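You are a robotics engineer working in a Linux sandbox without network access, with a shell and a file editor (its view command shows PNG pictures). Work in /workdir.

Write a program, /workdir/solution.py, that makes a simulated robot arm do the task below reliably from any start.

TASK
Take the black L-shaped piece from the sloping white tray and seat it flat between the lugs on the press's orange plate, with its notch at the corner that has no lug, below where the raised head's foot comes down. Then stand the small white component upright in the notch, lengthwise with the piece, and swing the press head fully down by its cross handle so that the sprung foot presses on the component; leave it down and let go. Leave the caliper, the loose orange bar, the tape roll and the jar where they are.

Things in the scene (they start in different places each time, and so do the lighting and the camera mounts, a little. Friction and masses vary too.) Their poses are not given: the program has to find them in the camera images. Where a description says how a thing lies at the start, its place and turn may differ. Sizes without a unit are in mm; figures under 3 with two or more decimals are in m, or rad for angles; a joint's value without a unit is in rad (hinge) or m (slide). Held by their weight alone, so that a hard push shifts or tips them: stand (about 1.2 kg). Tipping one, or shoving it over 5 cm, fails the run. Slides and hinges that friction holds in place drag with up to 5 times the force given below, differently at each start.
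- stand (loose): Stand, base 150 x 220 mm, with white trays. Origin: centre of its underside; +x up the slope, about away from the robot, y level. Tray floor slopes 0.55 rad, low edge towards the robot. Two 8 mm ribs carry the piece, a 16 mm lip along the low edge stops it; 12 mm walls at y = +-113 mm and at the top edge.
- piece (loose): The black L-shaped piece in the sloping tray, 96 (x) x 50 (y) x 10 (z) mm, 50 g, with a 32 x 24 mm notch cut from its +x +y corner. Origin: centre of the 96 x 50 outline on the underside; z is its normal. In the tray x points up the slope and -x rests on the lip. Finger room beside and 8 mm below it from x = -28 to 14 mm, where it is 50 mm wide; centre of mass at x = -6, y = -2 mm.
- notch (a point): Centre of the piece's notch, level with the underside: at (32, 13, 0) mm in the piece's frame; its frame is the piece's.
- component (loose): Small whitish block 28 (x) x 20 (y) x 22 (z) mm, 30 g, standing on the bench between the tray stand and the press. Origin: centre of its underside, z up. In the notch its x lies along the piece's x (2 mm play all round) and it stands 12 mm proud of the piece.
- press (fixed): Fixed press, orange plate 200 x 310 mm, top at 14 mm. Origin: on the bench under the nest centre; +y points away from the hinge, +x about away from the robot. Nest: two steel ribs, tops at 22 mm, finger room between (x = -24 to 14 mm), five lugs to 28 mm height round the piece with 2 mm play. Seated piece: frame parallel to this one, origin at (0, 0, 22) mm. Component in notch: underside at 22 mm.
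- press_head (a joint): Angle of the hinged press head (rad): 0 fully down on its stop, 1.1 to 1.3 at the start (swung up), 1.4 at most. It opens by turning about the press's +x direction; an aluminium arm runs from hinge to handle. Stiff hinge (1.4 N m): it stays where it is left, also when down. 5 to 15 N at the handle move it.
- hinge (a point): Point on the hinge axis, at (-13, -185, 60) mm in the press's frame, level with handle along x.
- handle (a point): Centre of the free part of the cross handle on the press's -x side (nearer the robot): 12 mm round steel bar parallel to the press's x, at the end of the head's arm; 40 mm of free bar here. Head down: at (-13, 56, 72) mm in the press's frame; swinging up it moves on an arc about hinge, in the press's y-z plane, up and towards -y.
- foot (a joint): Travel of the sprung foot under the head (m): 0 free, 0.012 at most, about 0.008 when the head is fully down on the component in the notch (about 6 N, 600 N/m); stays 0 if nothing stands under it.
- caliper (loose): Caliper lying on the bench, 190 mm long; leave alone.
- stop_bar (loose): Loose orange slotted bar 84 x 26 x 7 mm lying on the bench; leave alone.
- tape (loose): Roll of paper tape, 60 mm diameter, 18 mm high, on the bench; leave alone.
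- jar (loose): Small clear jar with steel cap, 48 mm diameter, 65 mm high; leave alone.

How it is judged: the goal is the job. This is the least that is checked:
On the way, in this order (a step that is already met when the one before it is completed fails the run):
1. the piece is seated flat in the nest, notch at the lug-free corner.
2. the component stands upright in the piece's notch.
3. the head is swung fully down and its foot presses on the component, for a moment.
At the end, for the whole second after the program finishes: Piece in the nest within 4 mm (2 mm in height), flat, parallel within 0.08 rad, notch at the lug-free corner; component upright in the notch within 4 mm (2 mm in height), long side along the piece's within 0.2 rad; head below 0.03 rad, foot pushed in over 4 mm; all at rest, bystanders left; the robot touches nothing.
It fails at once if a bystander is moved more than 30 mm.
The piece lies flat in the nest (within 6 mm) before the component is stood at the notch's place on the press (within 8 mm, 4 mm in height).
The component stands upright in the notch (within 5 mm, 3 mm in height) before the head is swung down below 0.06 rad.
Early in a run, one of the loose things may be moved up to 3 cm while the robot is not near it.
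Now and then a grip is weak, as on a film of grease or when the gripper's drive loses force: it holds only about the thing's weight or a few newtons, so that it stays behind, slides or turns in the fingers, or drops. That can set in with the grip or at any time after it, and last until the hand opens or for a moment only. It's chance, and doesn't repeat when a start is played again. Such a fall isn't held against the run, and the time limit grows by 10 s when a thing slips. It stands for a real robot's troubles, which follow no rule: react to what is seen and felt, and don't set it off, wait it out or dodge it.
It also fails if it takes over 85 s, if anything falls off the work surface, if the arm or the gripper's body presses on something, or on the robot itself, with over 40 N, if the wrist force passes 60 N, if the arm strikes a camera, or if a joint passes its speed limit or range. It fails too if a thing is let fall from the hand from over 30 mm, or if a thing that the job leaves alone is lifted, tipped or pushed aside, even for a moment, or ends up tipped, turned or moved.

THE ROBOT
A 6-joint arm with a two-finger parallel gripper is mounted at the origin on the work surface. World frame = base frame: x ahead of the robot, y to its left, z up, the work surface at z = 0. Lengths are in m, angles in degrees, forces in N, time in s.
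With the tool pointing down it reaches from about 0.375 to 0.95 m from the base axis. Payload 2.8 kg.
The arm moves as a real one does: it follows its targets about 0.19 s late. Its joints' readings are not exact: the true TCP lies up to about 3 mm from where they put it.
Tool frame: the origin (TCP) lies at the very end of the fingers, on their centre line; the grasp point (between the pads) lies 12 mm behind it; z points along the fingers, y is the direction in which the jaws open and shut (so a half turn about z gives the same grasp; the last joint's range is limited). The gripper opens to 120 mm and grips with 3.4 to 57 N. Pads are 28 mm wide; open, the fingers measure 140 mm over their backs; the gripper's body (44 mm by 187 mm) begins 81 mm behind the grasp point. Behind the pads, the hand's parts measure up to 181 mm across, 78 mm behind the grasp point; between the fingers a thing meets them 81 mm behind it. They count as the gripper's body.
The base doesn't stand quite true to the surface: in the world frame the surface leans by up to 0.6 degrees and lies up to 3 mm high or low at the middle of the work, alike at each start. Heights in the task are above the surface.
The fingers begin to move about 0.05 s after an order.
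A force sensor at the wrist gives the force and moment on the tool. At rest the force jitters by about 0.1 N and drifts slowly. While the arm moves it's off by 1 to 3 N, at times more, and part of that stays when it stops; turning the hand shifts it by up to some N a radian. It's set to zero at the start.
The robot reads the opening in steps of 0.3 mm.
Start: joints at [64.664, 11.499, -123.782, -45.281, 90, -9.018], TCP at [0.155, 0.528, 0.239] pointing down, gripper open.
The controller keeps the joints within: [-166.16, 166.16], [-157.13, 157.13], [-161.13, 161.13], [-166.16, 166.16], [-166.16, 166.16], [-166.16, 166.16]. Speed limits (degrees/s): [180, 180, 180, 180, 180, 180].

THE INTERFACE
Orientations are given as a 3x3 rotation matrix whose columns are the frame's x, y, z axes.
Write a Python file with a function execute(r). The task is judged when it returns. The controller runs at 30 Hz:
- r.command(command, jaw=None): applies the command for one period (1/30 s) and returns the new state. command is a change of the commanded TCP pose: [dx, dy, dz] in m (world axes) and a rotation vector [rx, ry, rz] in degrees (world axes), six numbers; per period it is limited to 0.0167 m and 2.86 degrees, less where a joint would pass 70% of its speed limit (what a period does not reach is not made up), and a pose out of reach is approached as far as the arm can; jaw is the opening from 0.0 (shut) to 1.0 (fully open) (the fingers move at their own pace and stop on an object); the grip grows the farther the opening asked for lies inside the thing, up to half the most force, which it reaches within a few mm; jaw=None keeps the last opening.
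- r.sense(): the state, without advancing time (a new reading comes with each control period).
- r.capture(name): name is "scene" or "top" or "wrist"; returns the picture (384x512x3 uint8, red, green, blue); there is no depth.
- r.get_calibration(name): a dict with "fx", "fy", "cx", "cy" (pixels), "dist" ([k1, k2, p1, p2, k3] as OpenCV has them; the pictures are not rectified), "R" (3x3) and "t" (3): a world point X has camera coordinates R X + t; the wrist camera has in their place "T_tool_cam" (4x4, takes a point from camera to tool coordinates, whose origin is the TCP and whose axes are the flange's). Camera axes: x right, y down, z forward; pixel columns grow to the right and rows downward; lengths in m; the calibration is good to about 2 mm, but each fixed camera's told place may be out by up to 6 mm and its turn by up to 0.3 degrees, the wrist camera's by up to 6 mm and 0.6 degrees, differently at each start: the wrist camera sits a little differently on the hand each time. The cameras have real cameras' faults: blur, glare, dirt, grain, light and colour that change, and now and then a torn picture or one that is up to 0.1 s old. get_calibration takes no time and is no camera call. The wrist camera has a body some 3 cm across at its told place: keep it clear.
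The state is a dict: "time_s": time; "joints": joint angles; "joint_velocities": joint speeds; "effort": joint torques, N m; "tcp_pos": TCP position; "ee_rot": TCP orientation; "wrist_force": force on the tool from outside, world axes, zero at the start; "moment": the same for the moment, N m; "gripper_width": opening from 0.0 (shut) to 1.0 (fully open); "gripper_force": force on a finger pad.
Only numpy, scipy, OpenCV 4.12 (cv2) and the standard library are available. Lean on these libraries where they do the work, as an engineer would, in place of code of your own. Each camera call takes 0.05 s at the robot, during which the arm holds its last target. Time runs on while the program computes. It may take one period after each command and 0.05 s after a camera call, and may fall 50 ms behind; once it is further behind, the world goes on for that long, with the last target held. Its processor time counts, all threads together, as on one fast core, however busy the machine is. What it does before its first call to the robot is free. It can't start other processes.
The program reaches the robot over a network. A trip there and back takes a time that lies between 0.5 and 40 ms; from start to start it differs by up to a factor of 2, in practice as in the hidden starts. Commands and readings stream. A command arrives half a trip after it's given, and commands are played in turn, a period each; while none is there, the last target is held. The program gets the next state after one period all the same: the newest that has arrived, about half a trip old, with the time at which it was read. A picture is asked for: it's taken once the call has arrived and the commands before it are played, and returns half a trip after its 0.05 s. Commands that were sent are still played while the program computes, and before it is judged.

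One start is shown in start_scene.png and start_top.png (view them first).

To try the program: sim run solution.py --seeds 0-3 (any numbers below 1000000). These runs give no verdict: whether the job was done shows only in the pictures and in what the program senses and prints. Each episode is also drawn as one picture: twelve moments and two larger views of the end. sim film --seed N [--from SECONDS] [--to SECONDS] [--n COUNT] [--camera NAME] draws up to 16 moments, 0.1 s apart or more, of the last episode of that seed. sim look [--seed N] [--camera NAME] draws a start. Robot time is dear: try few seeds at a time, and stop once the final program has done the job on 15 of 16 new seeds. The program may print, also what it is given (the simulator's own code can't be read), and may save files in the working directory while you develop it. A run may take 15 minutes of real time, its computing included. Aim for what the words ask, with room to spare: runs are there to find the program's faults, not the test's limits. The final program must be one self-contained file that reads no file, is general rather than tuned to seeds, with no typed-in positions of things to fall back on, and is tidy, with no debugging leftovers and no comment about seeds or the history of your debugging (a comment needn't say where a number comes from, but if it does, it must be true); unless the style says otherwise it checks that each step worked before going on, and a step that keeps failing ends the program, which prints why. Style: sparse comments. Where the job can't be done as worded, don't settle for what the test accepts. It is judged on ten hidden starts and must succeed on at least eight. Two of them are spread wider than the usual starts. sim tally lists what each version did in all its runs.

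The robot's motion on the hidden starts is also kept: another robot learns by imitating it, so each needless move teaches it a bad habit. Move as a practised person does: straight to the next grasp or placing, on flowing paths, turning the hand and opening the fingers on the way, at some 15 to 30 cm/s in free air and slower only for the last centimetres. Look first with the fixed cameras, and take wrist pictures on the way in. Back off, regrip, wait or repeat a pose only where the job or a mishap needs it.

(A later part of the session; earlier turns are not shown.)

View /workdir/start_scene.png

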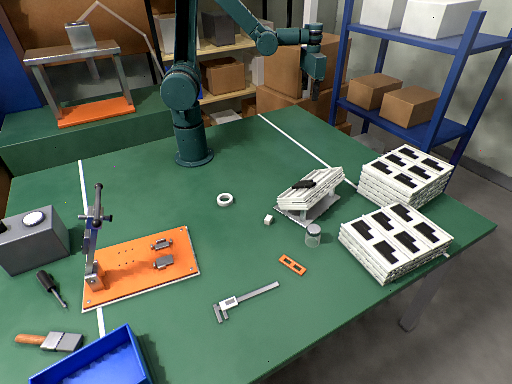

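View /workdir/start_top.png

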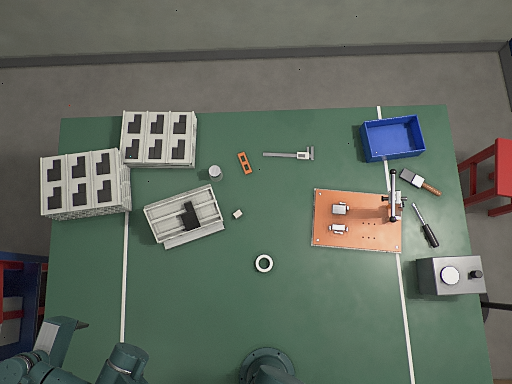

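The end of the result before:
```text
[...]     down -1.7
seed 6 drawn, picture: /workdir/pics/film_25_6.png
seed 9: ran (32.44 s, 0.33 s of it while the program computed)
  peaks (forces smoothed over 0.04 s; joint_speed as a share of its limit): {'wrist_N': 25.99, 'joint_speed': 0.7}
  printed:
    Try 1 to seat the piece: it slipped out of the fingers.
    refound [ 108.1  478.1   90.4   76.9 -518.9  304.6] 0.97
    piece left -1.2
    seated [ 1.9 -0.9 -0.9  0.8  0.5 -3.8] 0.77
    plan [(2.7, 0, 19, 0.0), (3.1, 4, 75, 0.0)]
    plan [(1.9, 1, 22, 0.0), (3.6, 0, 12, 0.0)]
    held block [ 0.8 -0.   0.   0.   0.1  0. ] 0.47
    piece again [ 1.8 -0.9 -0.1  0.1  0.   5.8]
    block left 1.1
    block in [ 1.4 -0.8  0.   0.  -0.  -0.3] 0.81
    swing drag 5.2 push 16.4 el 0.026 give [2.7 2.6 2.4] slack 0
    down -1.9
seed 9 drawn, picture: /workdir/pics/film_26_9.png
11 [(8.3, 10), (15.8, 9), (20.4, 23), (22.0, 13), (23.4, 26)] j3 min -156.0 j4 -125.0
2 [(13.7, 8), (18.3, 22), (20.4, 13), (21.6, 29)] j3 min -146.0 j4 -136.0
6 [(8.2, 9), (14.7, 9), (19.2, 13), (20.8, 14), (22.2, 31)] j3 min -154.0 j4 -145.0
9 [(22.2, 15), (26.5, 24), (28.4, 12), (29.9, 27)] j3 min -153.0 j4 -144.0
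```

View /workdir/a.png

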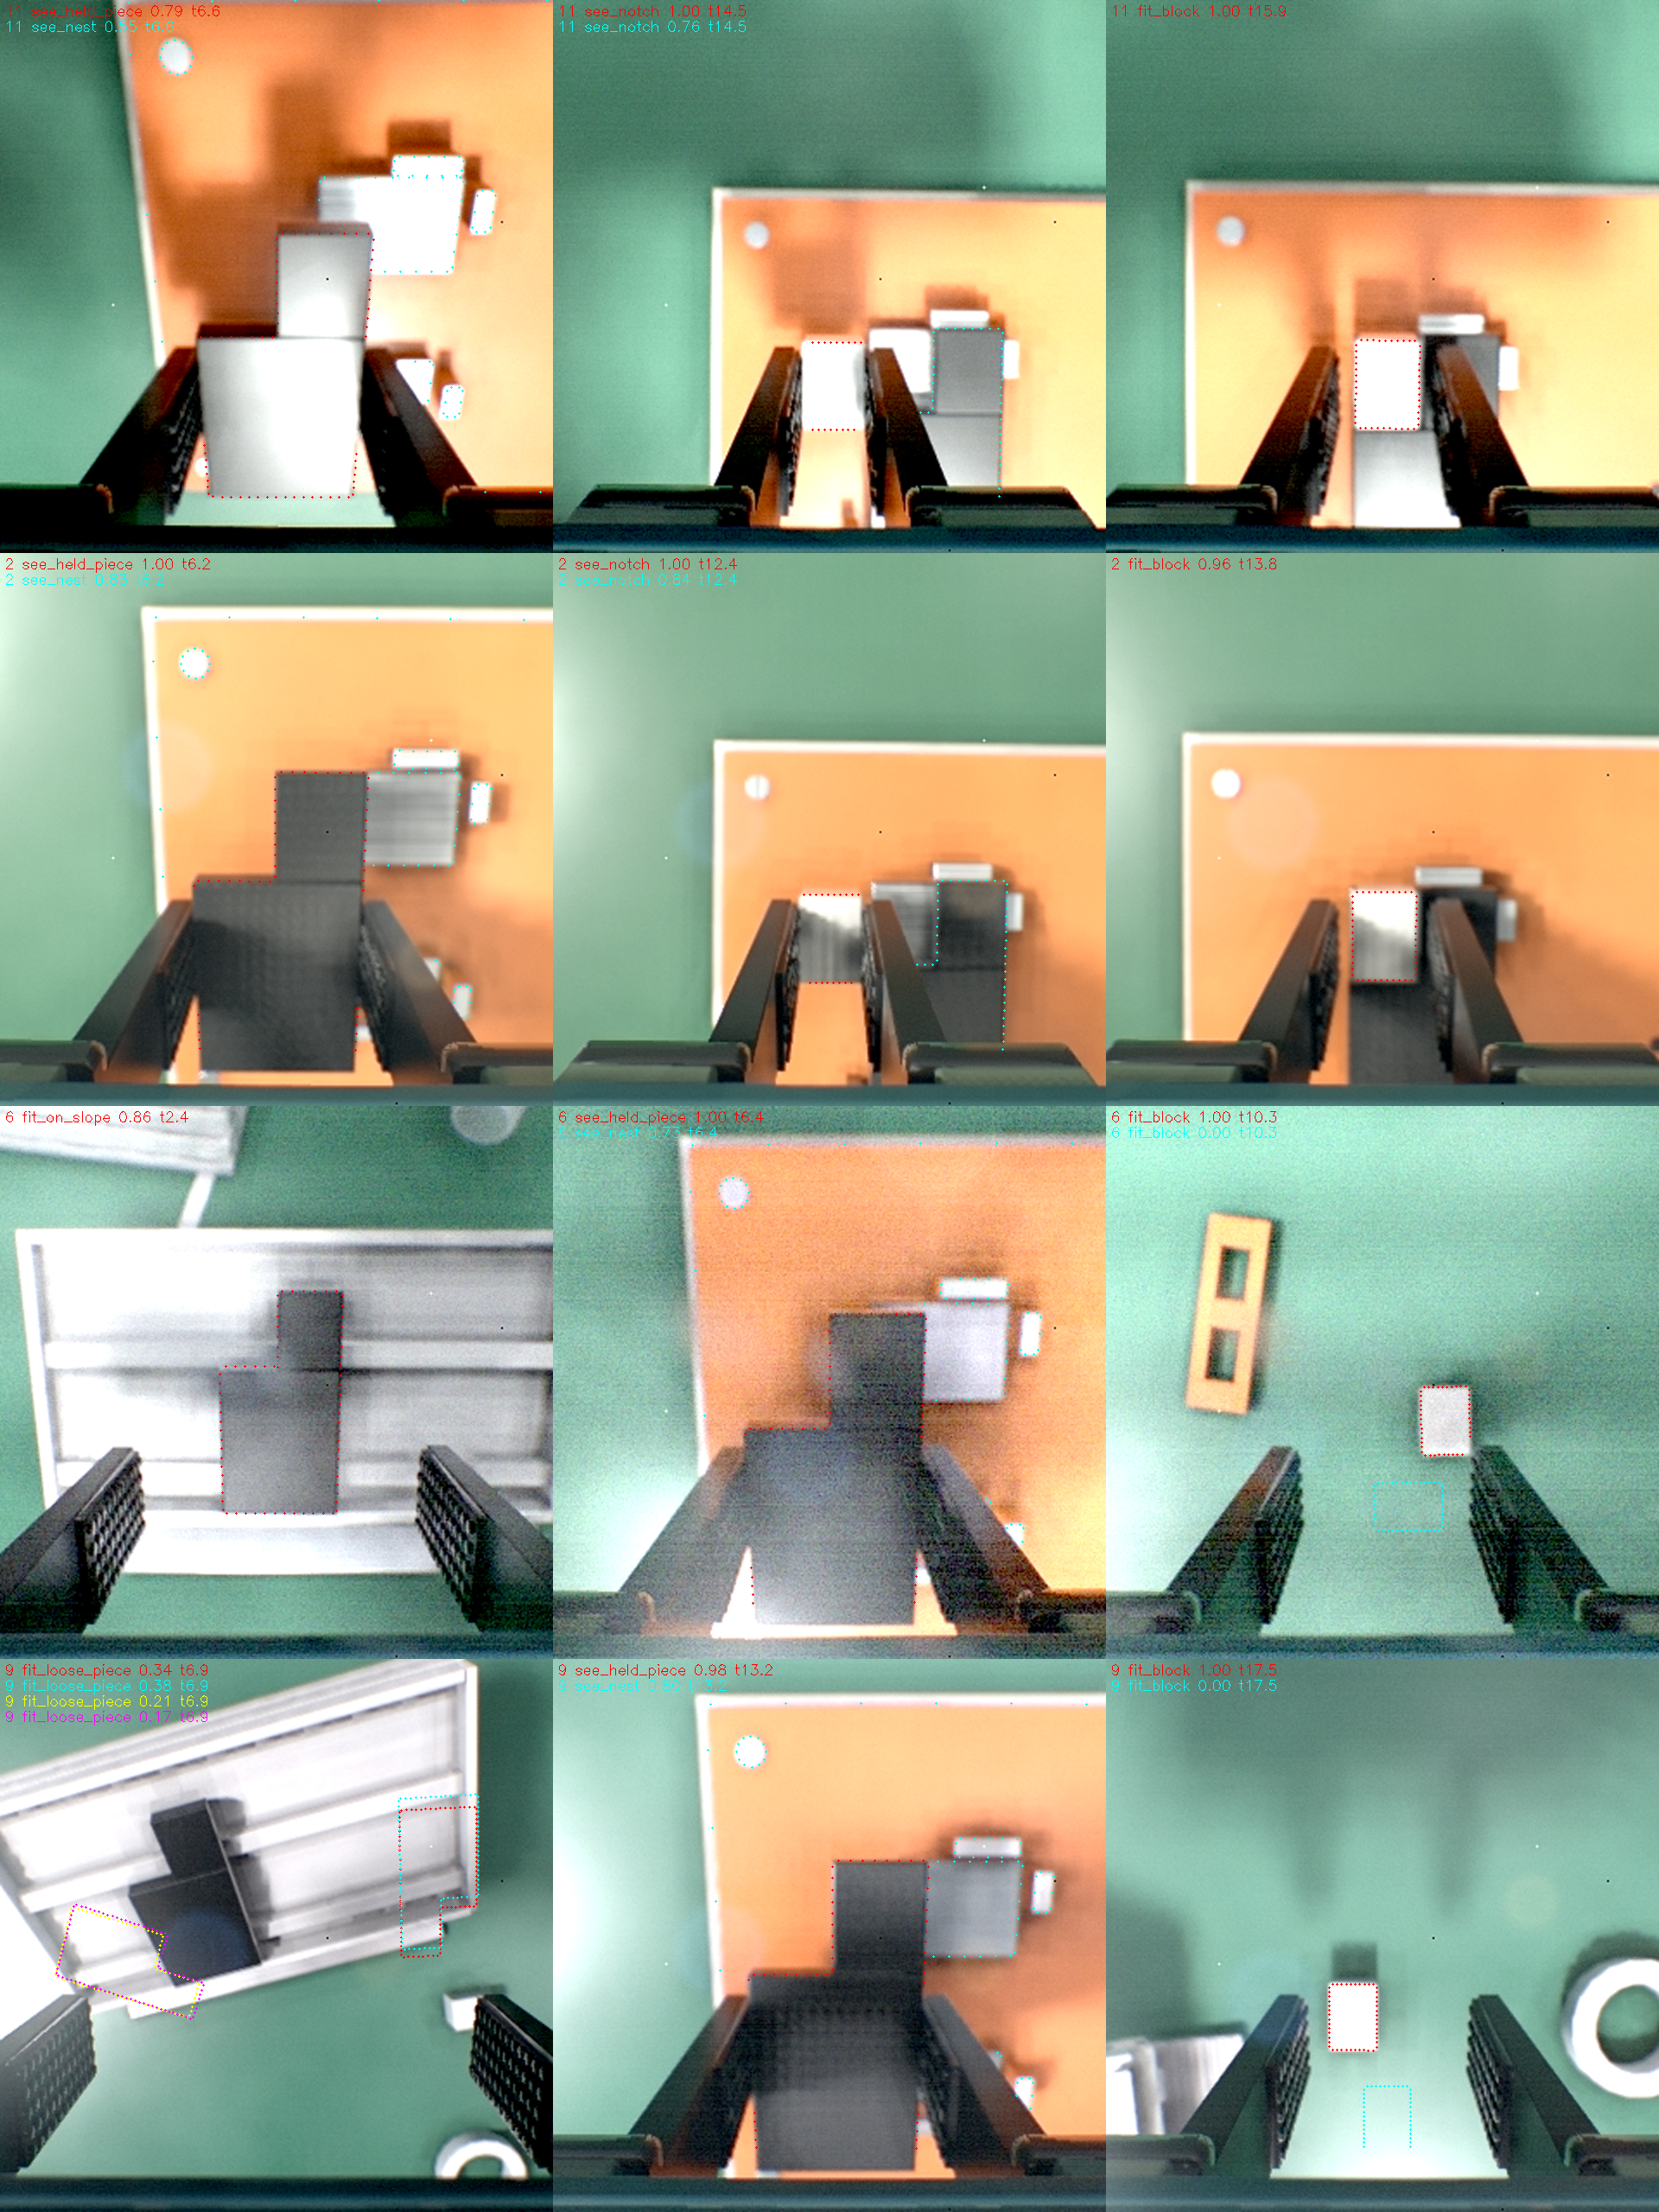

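```bash
cd /workdir; cat > t.py <<'E'
from off import *
import sys
ims=[]
for s in map(int,sys.argv[1:]):
    j,view,fits,pics=load(s)
    P0=[f for f in fits if f[1]=='see_nest'][-1][3]
    for nm in('place_piece','see_notch'):
        f=[f for f in fits if f[1]==nm][-1];v=view(f[0]);cl=v.clear.copy()
        v.hide(P0@SEAT,np.vstack([raised(PIECE,0),raised(PIECE,.01)]),2)
        if nm=='see_notch': v.hide(v.tool,cuboid(-16,16,-12,12,-10,16))
        P,q=fit([v],P0,lambda e:PRESS_EDGES,[4 * MM, 4 * MM, 2 * MM, 0.3 * DEG, 0.3 * DEG, 1.5 * DEG],(4,3,2));v.clear=cl
        print(s,nm,'press again',offset(P0,P)*1e3,round(q,2),'piece',offset(P@SEAT,f[3])*1e3)
        g=grid(.06,.04,.0002)[::-1,::-1];im=v.sample(v.project(P@frame(z=.032),g))[0][:,:,2::-1].astype('u1').copy()
        cv2.polylines(im,[np.round(np.c_[200-PIECE[:,1]/.0002,300-PIECE[:,0]/.0002]).astype('i4')],True,(0,255,0),1);ims.append(im)
sheet(ims,4)
E
python3 t.py 11 2 6 9
```

View /workdir/a.png

```text
11 place_piece press again [-1.   1.2  0.3  1.5  5.5 -6.5] 0.58 piece [ 1.7 -2.  -1.2 -0.4 -7.4 12.2]
11 see_notch press again [-0.4 -0.1 -0.7  0.1 -0.7 -2.9] 0.68 piece [ 1.3 -0.6 -0.1  0.9 -1.3  6.1]
2 place_piece press again [-0.7  0.9 -0.5  4.4  0.9 -1. ] 0.71 piece [ 2.6 -1.4 -0.7 -4.7 -1.8  9.3]
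2 see_notch press again [-0.2 -0.  -0.1  0.   0.4 -0.5] 0.9 piece [ 2.2 -1.3 -1.1 -0.3 -1.4  6.9]
6 place_piece press again [-1.   0.8 -0.6  1.5  1.1 -2.3] 0.65 piece [ 1.6 -1.3 -0.3 -2.6 -3.6  1. ]
6 see_notch press again [-0.  -0.1 -0.2 -0.3 -0.2 -1.5] 0.72 piece [ 1.5 -1.1 -0.7 -0.8 -2.3  1.6]
9 place_piece press again [-0.8  1.1 -1.   3.5  2.5  1.4] 0.75 piece [ 2.7 -1.9  0.1 -2.7 -2.  -5.2]
9 see_notch press again [ 0.5  0.1  0.1 -3.1  1.7 -1.9] 0.85 piece [ 3.2 -2.  -1.1  4.  -1.2  3.9]
```

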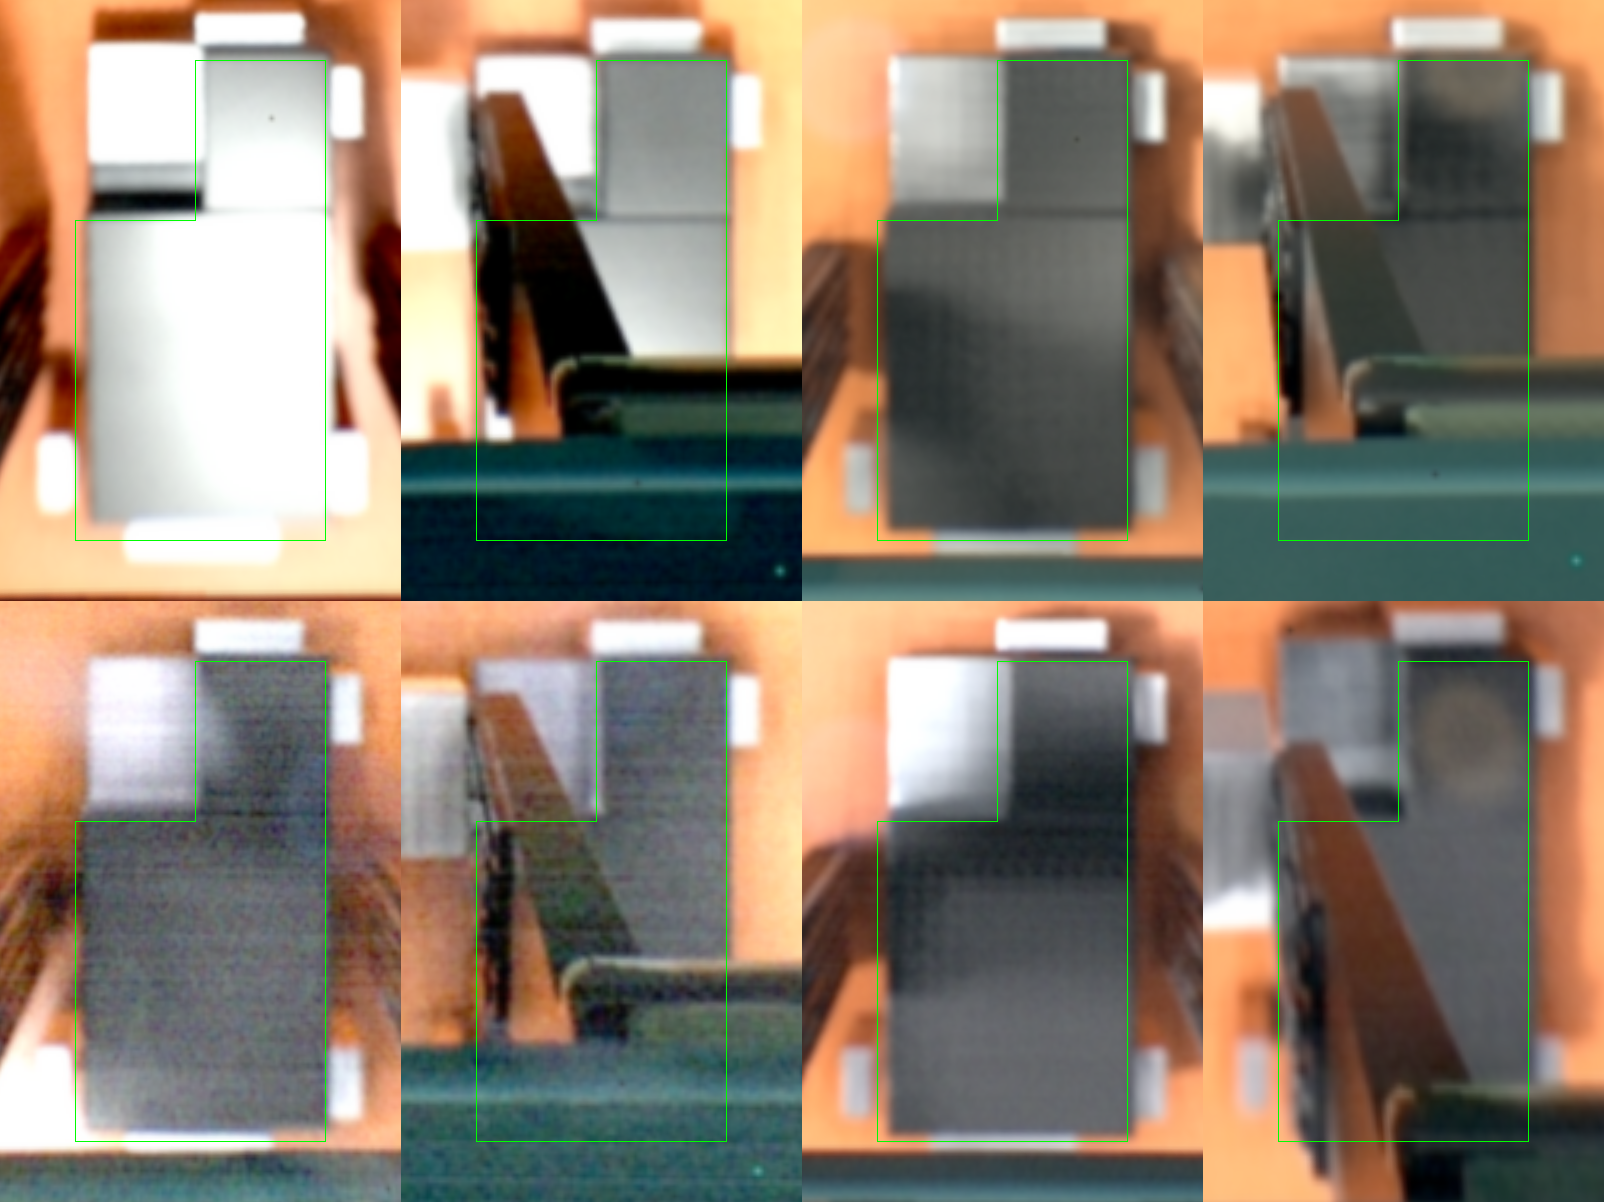

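```bash
cd /workdir; cat > t3.py <<'E'
import sys; sys.path.insert(0,'/workdir')
from solution import *
import pickle
np.set_printoptions(precision=2,suppress=True,linewidth=200)
def execute(r):
    j=Job(r);j.survey();a=j.arm;ref=[];V=[]
    def look(n):
        p=a.tool[:3,3];v=j.wrist_view();V.append((n,v,a.state))
        if not ref: ref.append(fit([v],j.press,lambda e:PRESS_EDGES,[.005,.005,.002,.005,.005,.02],(16,8,4,2))[0])
        P,q=fit([v],level(ref[0]),lambda e:PRESS_EDGES,[.004,.004,.002,.005,.005,.02],(4,3,2))
        print(n,offset(ref[0],P)*1e3,round(q,2),'tool',offset(ref[0],v.tool)[:3]*1e3,'moved',(a.tool[:3,3]-p)*1e3)
    def at(x,y,z): return level(j.press)@frame(x*MM,y*MM,z*MM)@FLIP
    h=at(-6,35,51)
    a.move(h,[a.target[:3,3]+[.3,-.2,0.02],h[:3,3]+[0,.1,.12]],opening=.1);a.settle();look('hover');look('hover2')
    for _ in range(10): a.step()
    look('hover still')
    a.move(at(-6,0,29),[at(-6,0,43)[:3,3]],.12);a.settle(.003);look('low');look('low')
    a.move(at(-6,-10,29));a.move(at(-6,0,29));a.settle(.003);look('low from -y')
    a.move(at(-6,0,51));a.settle(.003);look('up')
    a.move(h);a.settle(.003);look('hover from -y')
    a.move(at(30,35,51));a.settle(.003);look('+x')
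    a.move(h);a.settle(.003);look('hover from +x')
    a.move(at(-6,35,130));a.settle(.003);look('high')
    pickle.dump(V,open('/workdir/d/t3_%d.pkl'%round(j.press[0,3]*1e2),'wb'))
E
sim run t3.py --seeds 2-3 | grep -v drawn; ls d
```

```text
seed 2: ran (13.1 s, 0.12 s of it while the program computed)
  peaks (forces smoothed over 0.04 s; joint_speed as a share of its limit): {'wrist_N': 1.74, 'joint_speed': 0.19}
  printed:
    hover [ 0.04  0.03  0.1  -0.47  0.56 -0.72] 0.87 tool [-2.01 39.63 50.54] moved [ 0.22 -0.26 -0.32]
    hover2 [ 0.06  0.07  0.26  0.08  2.   -0.57] 0.87 tool [-1.87 39.39 50.27] moved [ 0.09 -0.21 -0.23]
    hover still [ 0.05  0.06  0.25 -0.36  0.79  0.11] 0.88 tool [-1.84 38.93 49.66] moved [ 0.01 -0.   -0.03]
    low [-0.28  0.26  0.17  5.49 -0.21 -0.74] 0.83 tool [-1.9   4.14 27.84] moved [ 0.15 -0.13  0.02]
    low [-0.28  0.27  0.12  5.32  0.22 -0.62] 0.83 tool [-1.83  4.05 27.81] moved [-0.01 -0.03 -0.09]
    low from -y [-0.38  0.27  0.01  4.01 -0.44 -0.93] 0.84 tool [-2.12  3.57 26.79] moved [-0.12  0.28 -0.1 ]
    up [-0.3   0.19 -0.04  5.34 -0.3  -1.36] 0.89 tool [-2.14  3.9  49.15] moved [ 0.01 -0.    0.08]
    hover from -y [ 0.07  0.09  0.34  0.09  0.74 -0.51] 0.86 tool [-1.94 38.59 49.51] moved [0.02 0.05 0.05]
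    +x [ 0.15  0.01  0.06 -1.32 -0.64 -2.74] 0.9 tool [33.9  38.73 49.69] moved [ 0.11 -0.03 -0.03]
    hover from +x [0.02 0.05 0.11 0.33 0.84 0.83] 0.86 tool [-1.55 38.92 49.52] moved [-0.13 -0.05  0.04]
    high [ 0.29 -0.34  0.18 -0.73  1.95 -1.4 ] 0.94 tool [ -2.4   39.01 127.97] moved [ 0.26 -0.09  0.26]
seed 3: ran (13.22 s, 0.22 s of it while the program computed)
  peaks (forces smoothed over 0.04 s; joint_speed as a share of its limit): {'wrist_N': 1.56, 'joint_speed': 0.23}
  printed:
    hover [-0.01  0.    0.01 -0.05  0.19  0.04] 0.82 tool [-4.03 34.45 50.79] moved [ 0.1  -0.17 -0.38]
    hover2 [-0.03  0.03  0.11 -0.04 -0.2  -0.17] 0.8 tool [-4.   34.3  50.46] moved [ 0.   -0.11 -0.27]
    hover still [ 0.03  0.06  0.19 -0.09  0.47  0.41] 0.83 tool [-4.15 33.99 49.83] moved [-0.02 -0.03 -0.03]
    low [-0.24  0.15  0.11  1.56 -2.83  0.92] 0.81 tool [-4.14 -0.85 28.07] moved [ 0.11 -0.11 -0.01]
    low [-0.32  0.23 -0.07  0.97 -3.54  0.68] 0.82 tool [-4.09 -0.95 28.06] moved [ 0.03 -0.06 -0.01]
    low from -y [-0.17  0.22  0.19  2.46 -3.47  0.79] 0.79 tool [-4.41 -1.27 27.51] moved [0.11 0.13 0.18]
    up [-0.3   0.1  -0.02  3.22 -2.02  1.57] 0.85 tool [-4.35 -1.02 49.56] moved [0.02 0.02 0.1 ]
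    hover from -y [-0.04  0.03  0.08  0.23  0.91  0.46] 0.82 tool [-4.22 33.72 49.71] moved [-0.01  0.06  0.05]
    +x [ 0.09 -0.11 -0.24 -3.88 -3.57 -1.59] 0.78 tool [31.68 33.83 50.09] moved [ 0.08  0.02 -0.11]
    hover from +x [-0.03  0.09  0.33  0.33 -0.12  0.3 ] 0.82 tool [-3.89 33.98 49.64] moved [-0.09 -0.04  0.12]
    high [ 0.16 -0.45  0.57 -3.05  1.14  0.82] 0.94 tool [ -4.95  34.42 128.24] moved [ 0.25 -0.12  0.22]
2 run
fing.pkl
r1.pkl
r10.pkl
r11.pkl
r2.pkl
r6.pkl
r9.pkl
s0.pkl
s1.pkl
s10.pkl
s11.pkl
s2.pkl
s3.pkl
s4.pkl
s5.pkl
s6.pkl
s7.pkl
s8.pkl
s9.pkl
survey.pkl
t3_48.pkl
t3_55.pkl
```

```bash
cd /workdir; cat > t4.py <<'E'
import sys; sys.path.insert(0,'/workdir')
from solution import *
import pickle
np.set_printoptions(precision=2,suppress=True,linewidth=200)
def execute(r):
    j=Job(r);j.survey();a=j.arm;V=[];j.pick_piece();low=a.lower
    def look(n):
        v=j.wrist_view();P0,H=j.press,j.held;P,q=j.see_nest(v);V.append((n,v,P,v.tool@j.held))
        print(n,'press',offset(P0,P)*1e3,round(q,2),'held',offset(H,j.held)[:3]*1e3,'rel',offset(P@SEAT,v.tool@j.held)[:3]*1e3,'FK rel',offset(P0@SEAT,v.tool@H)[:3]*1e3,a.force());j.held=H
    def lower(g,b):
        a.settle(.003);look('above');l=low(g,b);a.settle(.003);look('contact');return l
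    a.lower=lower;j.place_piece();a.settle(.003);look('open')
    pickle.dump(V,open('/workdir/d/t4.pkl','wb'))
E
sim run t4.py --seeds 2-3 | grep -v drawn; cat > t.py <<'E'
from off import *
V=pickle.load(open('d/t4.pkl','rb'))
sheet([draw(v,[(T,PIECE_NEUTRAL),(P,PRESS_EDGES)],n,(110,340,160,370),3) for n,v,P,T in V])
E
python3 t.py
```

View /workdir/a.png

```text
seed 2: ran (10.32 s, 0.11 s of it while the program computed)
  peaks (forces smoothed over 0.04 s; joint_speed as a share of its limit): {'wrist_N': 5.62, 'joint_speed': 0.45}
  printed:
    above press [-0.12  1.04  0.28 -1.11  4.02 -2.18] 0.73 held [-0.17  0.13 -0.19] rel [-0.64 -0.92  9.22] FK rel [-0.47  0.04  9.69] [-0.03  0.15 -0.01]
    contact press [-0.13  0.97  0.1  -1.5   1.73 -1.59] 0.74 held [ 1.66  0.06 -0.73] rel [ 2.17 -1.86 -3.8 ] FK rel [ 0.41 -0.92 -2.98] [-0.73  0.39  5.83]
    piece left -2.9
    seated [ 1.95 -0.53 -1.23 -0.47 -1.25  8.98] 0.82
    open press [-0.18  0.38  0.18  2.89  0.62  2.05] 0.66 held [ 2.03 -0.43 -0.32] rel [ 2.22 -1.13 -4.08] FK rel [ 0.02 -0.37 -3.58] [-0.06 -0.08  0.28]
seed 3: ran (10.3 s, 0.13 s of it while the program computed)
  peaks (forces smoothed over 0.04 s; joint_speed as a share of its limit): {'wrist_N': 6.8, 'joint_speed': 0.49}
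  printed:
    above press [ 0.17  0.56 -0.37 -1.51  0.15 -2.47] 0.73 held [ 0.96  0.27 -1.19] rel [ 0.26 -0.13  8.72] FK rel [-0.52  0.21  9.54] [ 0.04  0.03 -0.12]
    contact press [ 0.14  0.63 -0.13 -1.95  2.43 -1.74] 0.81 held [ 1.85  0.39 -0.66] rel [ 2.25 -1.01 -2.35] FK rel [ 0.58 -0.73 -1.83] [-0.78 -0.09  6.14]
    piece left -1.7
    seated [ 2.39  0.18 -2.1  -2.1  -3.51  0.5 ] 0.73
    open press [-0.32  0.47 -0.81  2.09  2.08  1.66] 0.75 held [ 2.42  0.29 -0.96] rel [ 2.5  -0.44 -2.76] FK rel [-0.2  -0.3  -2.62] [ 0.11 -0.2   0.33]
2 run
```

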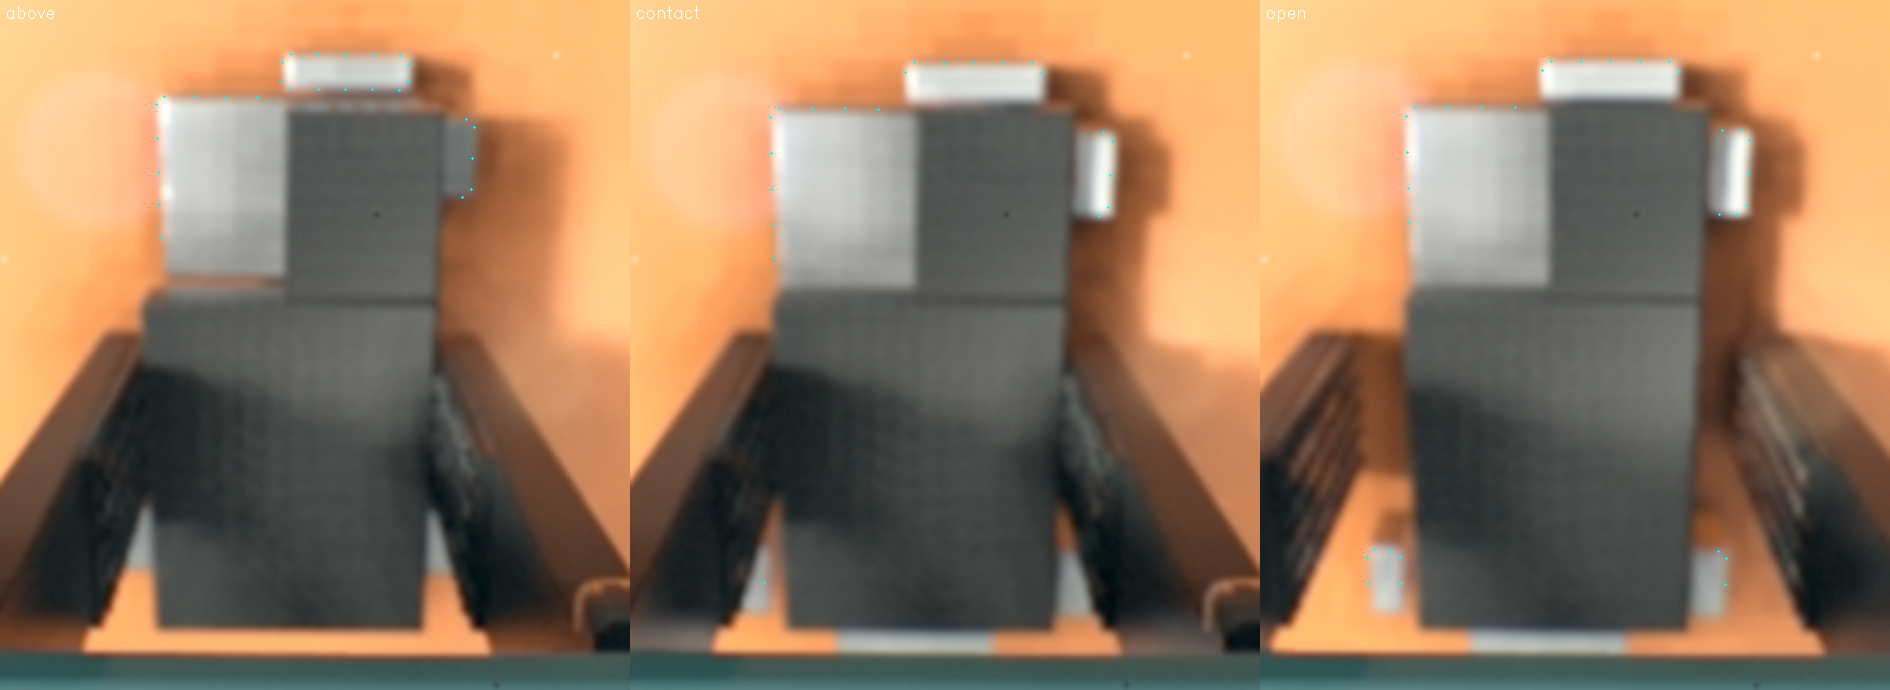

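```bash
cd /workdir; cat > t.py <<'E'
from off import *
for s in (1,10,11,2,6,9):
    j,view,fits,pics=load(s);log=pickle.load(open(f'd/r{s}.pkl','rb'))[0]
    P=[f for f in fits if f[1]=='see_nest'][-1][3];i=[f for f in fits if f[1]=='place_piece'][0][0];t=pics[i][2]['time_s']
    st=[l[2] for l in log if l[2]['time_s']<t and l[2]['gripper_force']>20][-1]
    f=[f for f in fits if f[1]=='see_held_piece'][-1];v=view(f[0]);o=[]
    for ins in (0,.4,.8):
        L=PIECE-ins*MM*np.array([(-1,-1),(1,-1),(1,1),(1,1),(1,1),(-1,1)]);E=loop(raised(L,.01),NEUTRAL,.003)
        T,q=fit([v],f[2],lambda e:E,[2 * MM, 0.3 * MM, 3*MM, 0.003, 0.015, 0.003],(5,3,2));o.append(round(-1e3*offset(T,v.tool)[2].item(),1))
    f=fits[0];v=view(f[0]);o2=[]
    for ins in (0,.4,.8):
        L=PIECE-ins*MM*np.array([(-1,-1),(1,-1),(1,1),(1,1),(1,1),(-1,1)]);E=loop(raised(L,.01),-GREY,.004)
        T,q=fit_on_slope([v],f[3],lambda e:silhouette(E,e),4*MM,(4,2));o2.append(round(T[2,3].item()*1e3,1))
    print(s,'true depth %.1f'%(22-1e3*(st['tcp_pos'][2]-P[2,3])),'in-hand',o,'tray z %.1f'%(f[3][2,3]*1e3),o2,'press z %.1f'%(P[2,3]*1e3))
E
python3 t.py; python3 fl.py 9 3.7 5.3 | cut -c1-100
```

```text
1 true depth 4.5 in-hand [3.3, 3.4, 3.9] tray z 91.6 [91.5, 92.4, 93.0] press z 1.8
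10 true depth 5.5 in-hand [4.3, 4.8, 5.2] tray z 89.9 [89.6, 90.1, 90.4] press z 1.3
11 true depth 1.4 in-hand [0.0, 0.4, 0.8] tray z 90.3 [89.3, 90.5, 91.0] press z 1.2
2 true depth 5.4 in-hand [1.6, 3.1, 4.1] tray z 90.0 [89.3, 89.8, 90.2] press z 1.9
6 true depth 4.9 in-hand [2.8, 3.7, 4.4] tray z 89.7 [88.4, 89.0, 90.1] press z 1.4
9 true depth 5.5 in-hand [4.5, 5.1, 5.5] tray z 90.4 [90.2, 90.4, 90.7] press z 1.2
3.73 [512.1 212.3  85.2] [510.5 209.5  87. ] [-0.8 -0.6 -0.4] 76.0 0.0 5.0
3.76 [512.1 212.3  85.2] [510.9 210.1  86.3] [-0.1 -0.5 -0.5] 76.0 0.0 3.5
3.79 [512.1 212.3  85.2] [511.1 210.7  85.9] [-0.  -0.5  0.1] 76.0 0.0 2.4
3.83 [512.1 212.3  85.2] [511.3 211.   85.6] [-0.2  0.1 -0.1] 74.8 0.0 2.2
3.86 [512.1 212.3  85.2] [511.4 211.2  85.5] [ 0.  -0.6  0.6] 69.9 0.0 1.3
3.89 [512.1 212.3  85.2] [511.5 211.5  85.4] [-0.2 -0.4  0.3] 62.5 0.0 0.9
3.92 [512.1 212.3  85.2] [511.6 211.7  85.3] [-0.2 -0.1  0.4] 54.1 0.0 0.8
3.96 [512.1 212.3  85.2] [511.6 211.8  85.3] [-0.8 -0.6  1.3] 49.8 28.5 1.5
3.99 [512.1 212.3  85.2] [511.6 211.9  85.3] [-1.2 -0.9  1.7] 49.8 28.5 0.5
4.03 [511.7 212.1  86. ] [511.6 211.9  85.3] [-1.9 -0.9  2.5] 49.8 28.5 0.6
4.06 [511.2 211.9  86.7] [511.6 211.8  85.3] [-1.9 -1.4  2.8] 49.8 28.5 0.3
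4.09 [510.2 211.2  88.6] [511.6 211.9  85.3] [-1.6 -1.5  2.7] 49.8 28.5 0.4
4.12 [508.7 210.1  91. ] [511.6 211.9  85.3] [-1.1 -1.3  2.4] 49.8 28.5 0.1
4.16 [506.9 208.3  94. ] [511.7 212.   85.3] [ 0.  -0.5  1.5] 49.8 12.0 0.3
4.19 [504.7 205.6  97.4] [511.7 212.   85.2] [0.4 0.2 0.7] 49.8 5.7 0.3
4.22 [502.3 201.8 100.9] [511.6 212.   85.2] [ 0.6 -0.1  0.6] 50.1 4.8 0.4
4.26 [499.8 197.  104.6] [511.  211.9  85.2] [ 1.7  0.3 -0.7] 50.1 4.6 7.1
4.29 [497.1 191.  108.1] [509.2 211.4  86.3] [ 0.3  0.7 -0.9] 50.1 4.5 13.1
4.33 [494.3 183.8 111.5] [507.2 210.7  88.8] [-0.1  1.9 -0.2] 49.8 4.5 16.6
4.36 [491.6 175.7 114.5] [505.1 209.   91.9] [-0.2  2.  -0.2] 49.8 4.5 20.2
4.39 [489.  167.2 117.2] [503.1 205.8  95.3] [0.3 0.3 0.3] 48.1 0.0 22.0
4.42 [486.6 158.5 119.3] [501.  201.9  98.8] [ 0.5  2.  -0.3] 44.0 0.0 23.6
4.46 [486.6 158.5 119.3] [498.8 197.1 102.2] [1.6 3.1 0.7] 42.0 0.0 25.5
4.49 [486.6 158.5 119.3] [496.5 191.3 105.4] [-0.   1.7  1.3] 40.9 0.0 26.9
4.53 [486.6 158.5 119.3] [494.3 184.5 108.4] [-0.9  0.6  1.3] 40.6 0.0 28.0
4.56 [486.6 158.5 119.3] [492.3 177.5 110.8] [-0.6 -0.1  2.1] 40.3 0.0 24.8
4.59 [486.6 158.5 119.3] [490.8 172.1 112.7] [-0.2 -1.3  0.9] 40.0 0.0 18.5
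4.62 [486.6 158.5 119.3] [489.4 168.5 114.1] [-0.4 -0.2  0.7] 40.0 0.0 13.6
4.66 [486.6 158.5 119.3] [488.5 165.9 115.2] [-0.1 -0.5  0.6] 40.0 0.0 10.4
4.69 [486.6 158.5 119.3] [487.9 163.8 116. ] [ 0.2 -1.3  0.8] 40.0 0.0 7.6
4.72 [486.6 158.5 119.3] [487.4 162.5 116.7] [ 0.5 -0.9  0.5] 40.0 0.0 5.2
4.76 [486.6 158.5 119.3] [487.1 161.6 117.2] [ 0.4 -1.1  0.6] 40.0 0.0 3.6
4.79 [486.6 158.5 119.3] [486.9 160.9 117.5] [ 0.2 -0.5  0.8] 40.0 0.0 2.8
4.83 [486.6 158.5 119.3] [486.7 160.4 117.8] [ 0.2 -0.3  0.5] 40.0 0.0 2.0
4.86 [486.6 158.5 119.3] [486.6 160.  118. ] [-0.2 -0.   0.3] 40.0 0.0 1.4
4.89 [486.6 158.5 119.3] [486.4 159.7 118.2] [-0.1  0.5  0.8] 40.0 0.0 1.2
4.92 [486.6 158.5 119.3] [486.4 159.5 118.3] [-0.3  0.1  0.6] 40.0 0.0 1.0
4.96 [486.6 158.5 119.3] [486.3 159.3 118.4] [-0.4  0.   0.5] 40.0 0.0 1.0
4.99 [486.6 158.5 119.3] [486.3 159.2 118.5] [-0.1  0.   0.4] 41.2 0.0 0.7
5.03 [486.6 158.5 119.3] [486.3 159.1 118.6] [ 0.1 -0.1  0.5] 46.3 0.0 0.6
5.06 [486.6 158.5 119.3] [486.2 158.9 118.6] [-0.1 -0.   0.5] 53.5 0.0 0.4
5.09 [486.6 158.5 119.3] [486.2 158.8 118.7] [ 0.1 -0.   0.4] 61.9 0.0 0.4
5.12 [486.6 158.5 119.3] [486.2 158.7 118.7] [-0.1  0.1  0.4] 69.1 0.0 0.3
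5.16 [486.6 158.5 119.3] [486.2 158.6 118.7] [-0.2 -0.1  0.4] 72.5 0.0 0.3
5.19 [486.6 158.5 119.8] [486.2 158.6 118.8] [-0.3  0.   0.4] 74.3 0.0 0.4
5.22 [486.6 158.5 121.1] [486.2 158.5 118.8] [-0.   0.1  0.3] 75.1 0.0 0.3
5.26 [486.6 158.5 123.3] [486.2 158.5 118.8] [-0.3 -0.1  0.4] 75.7 0.0 0.2
5.29 [486.6 158.5 126.4] [486.1 158.4 118.9] [ 0.1 -0.1  0.1] 75.7 0.0 0.9
```

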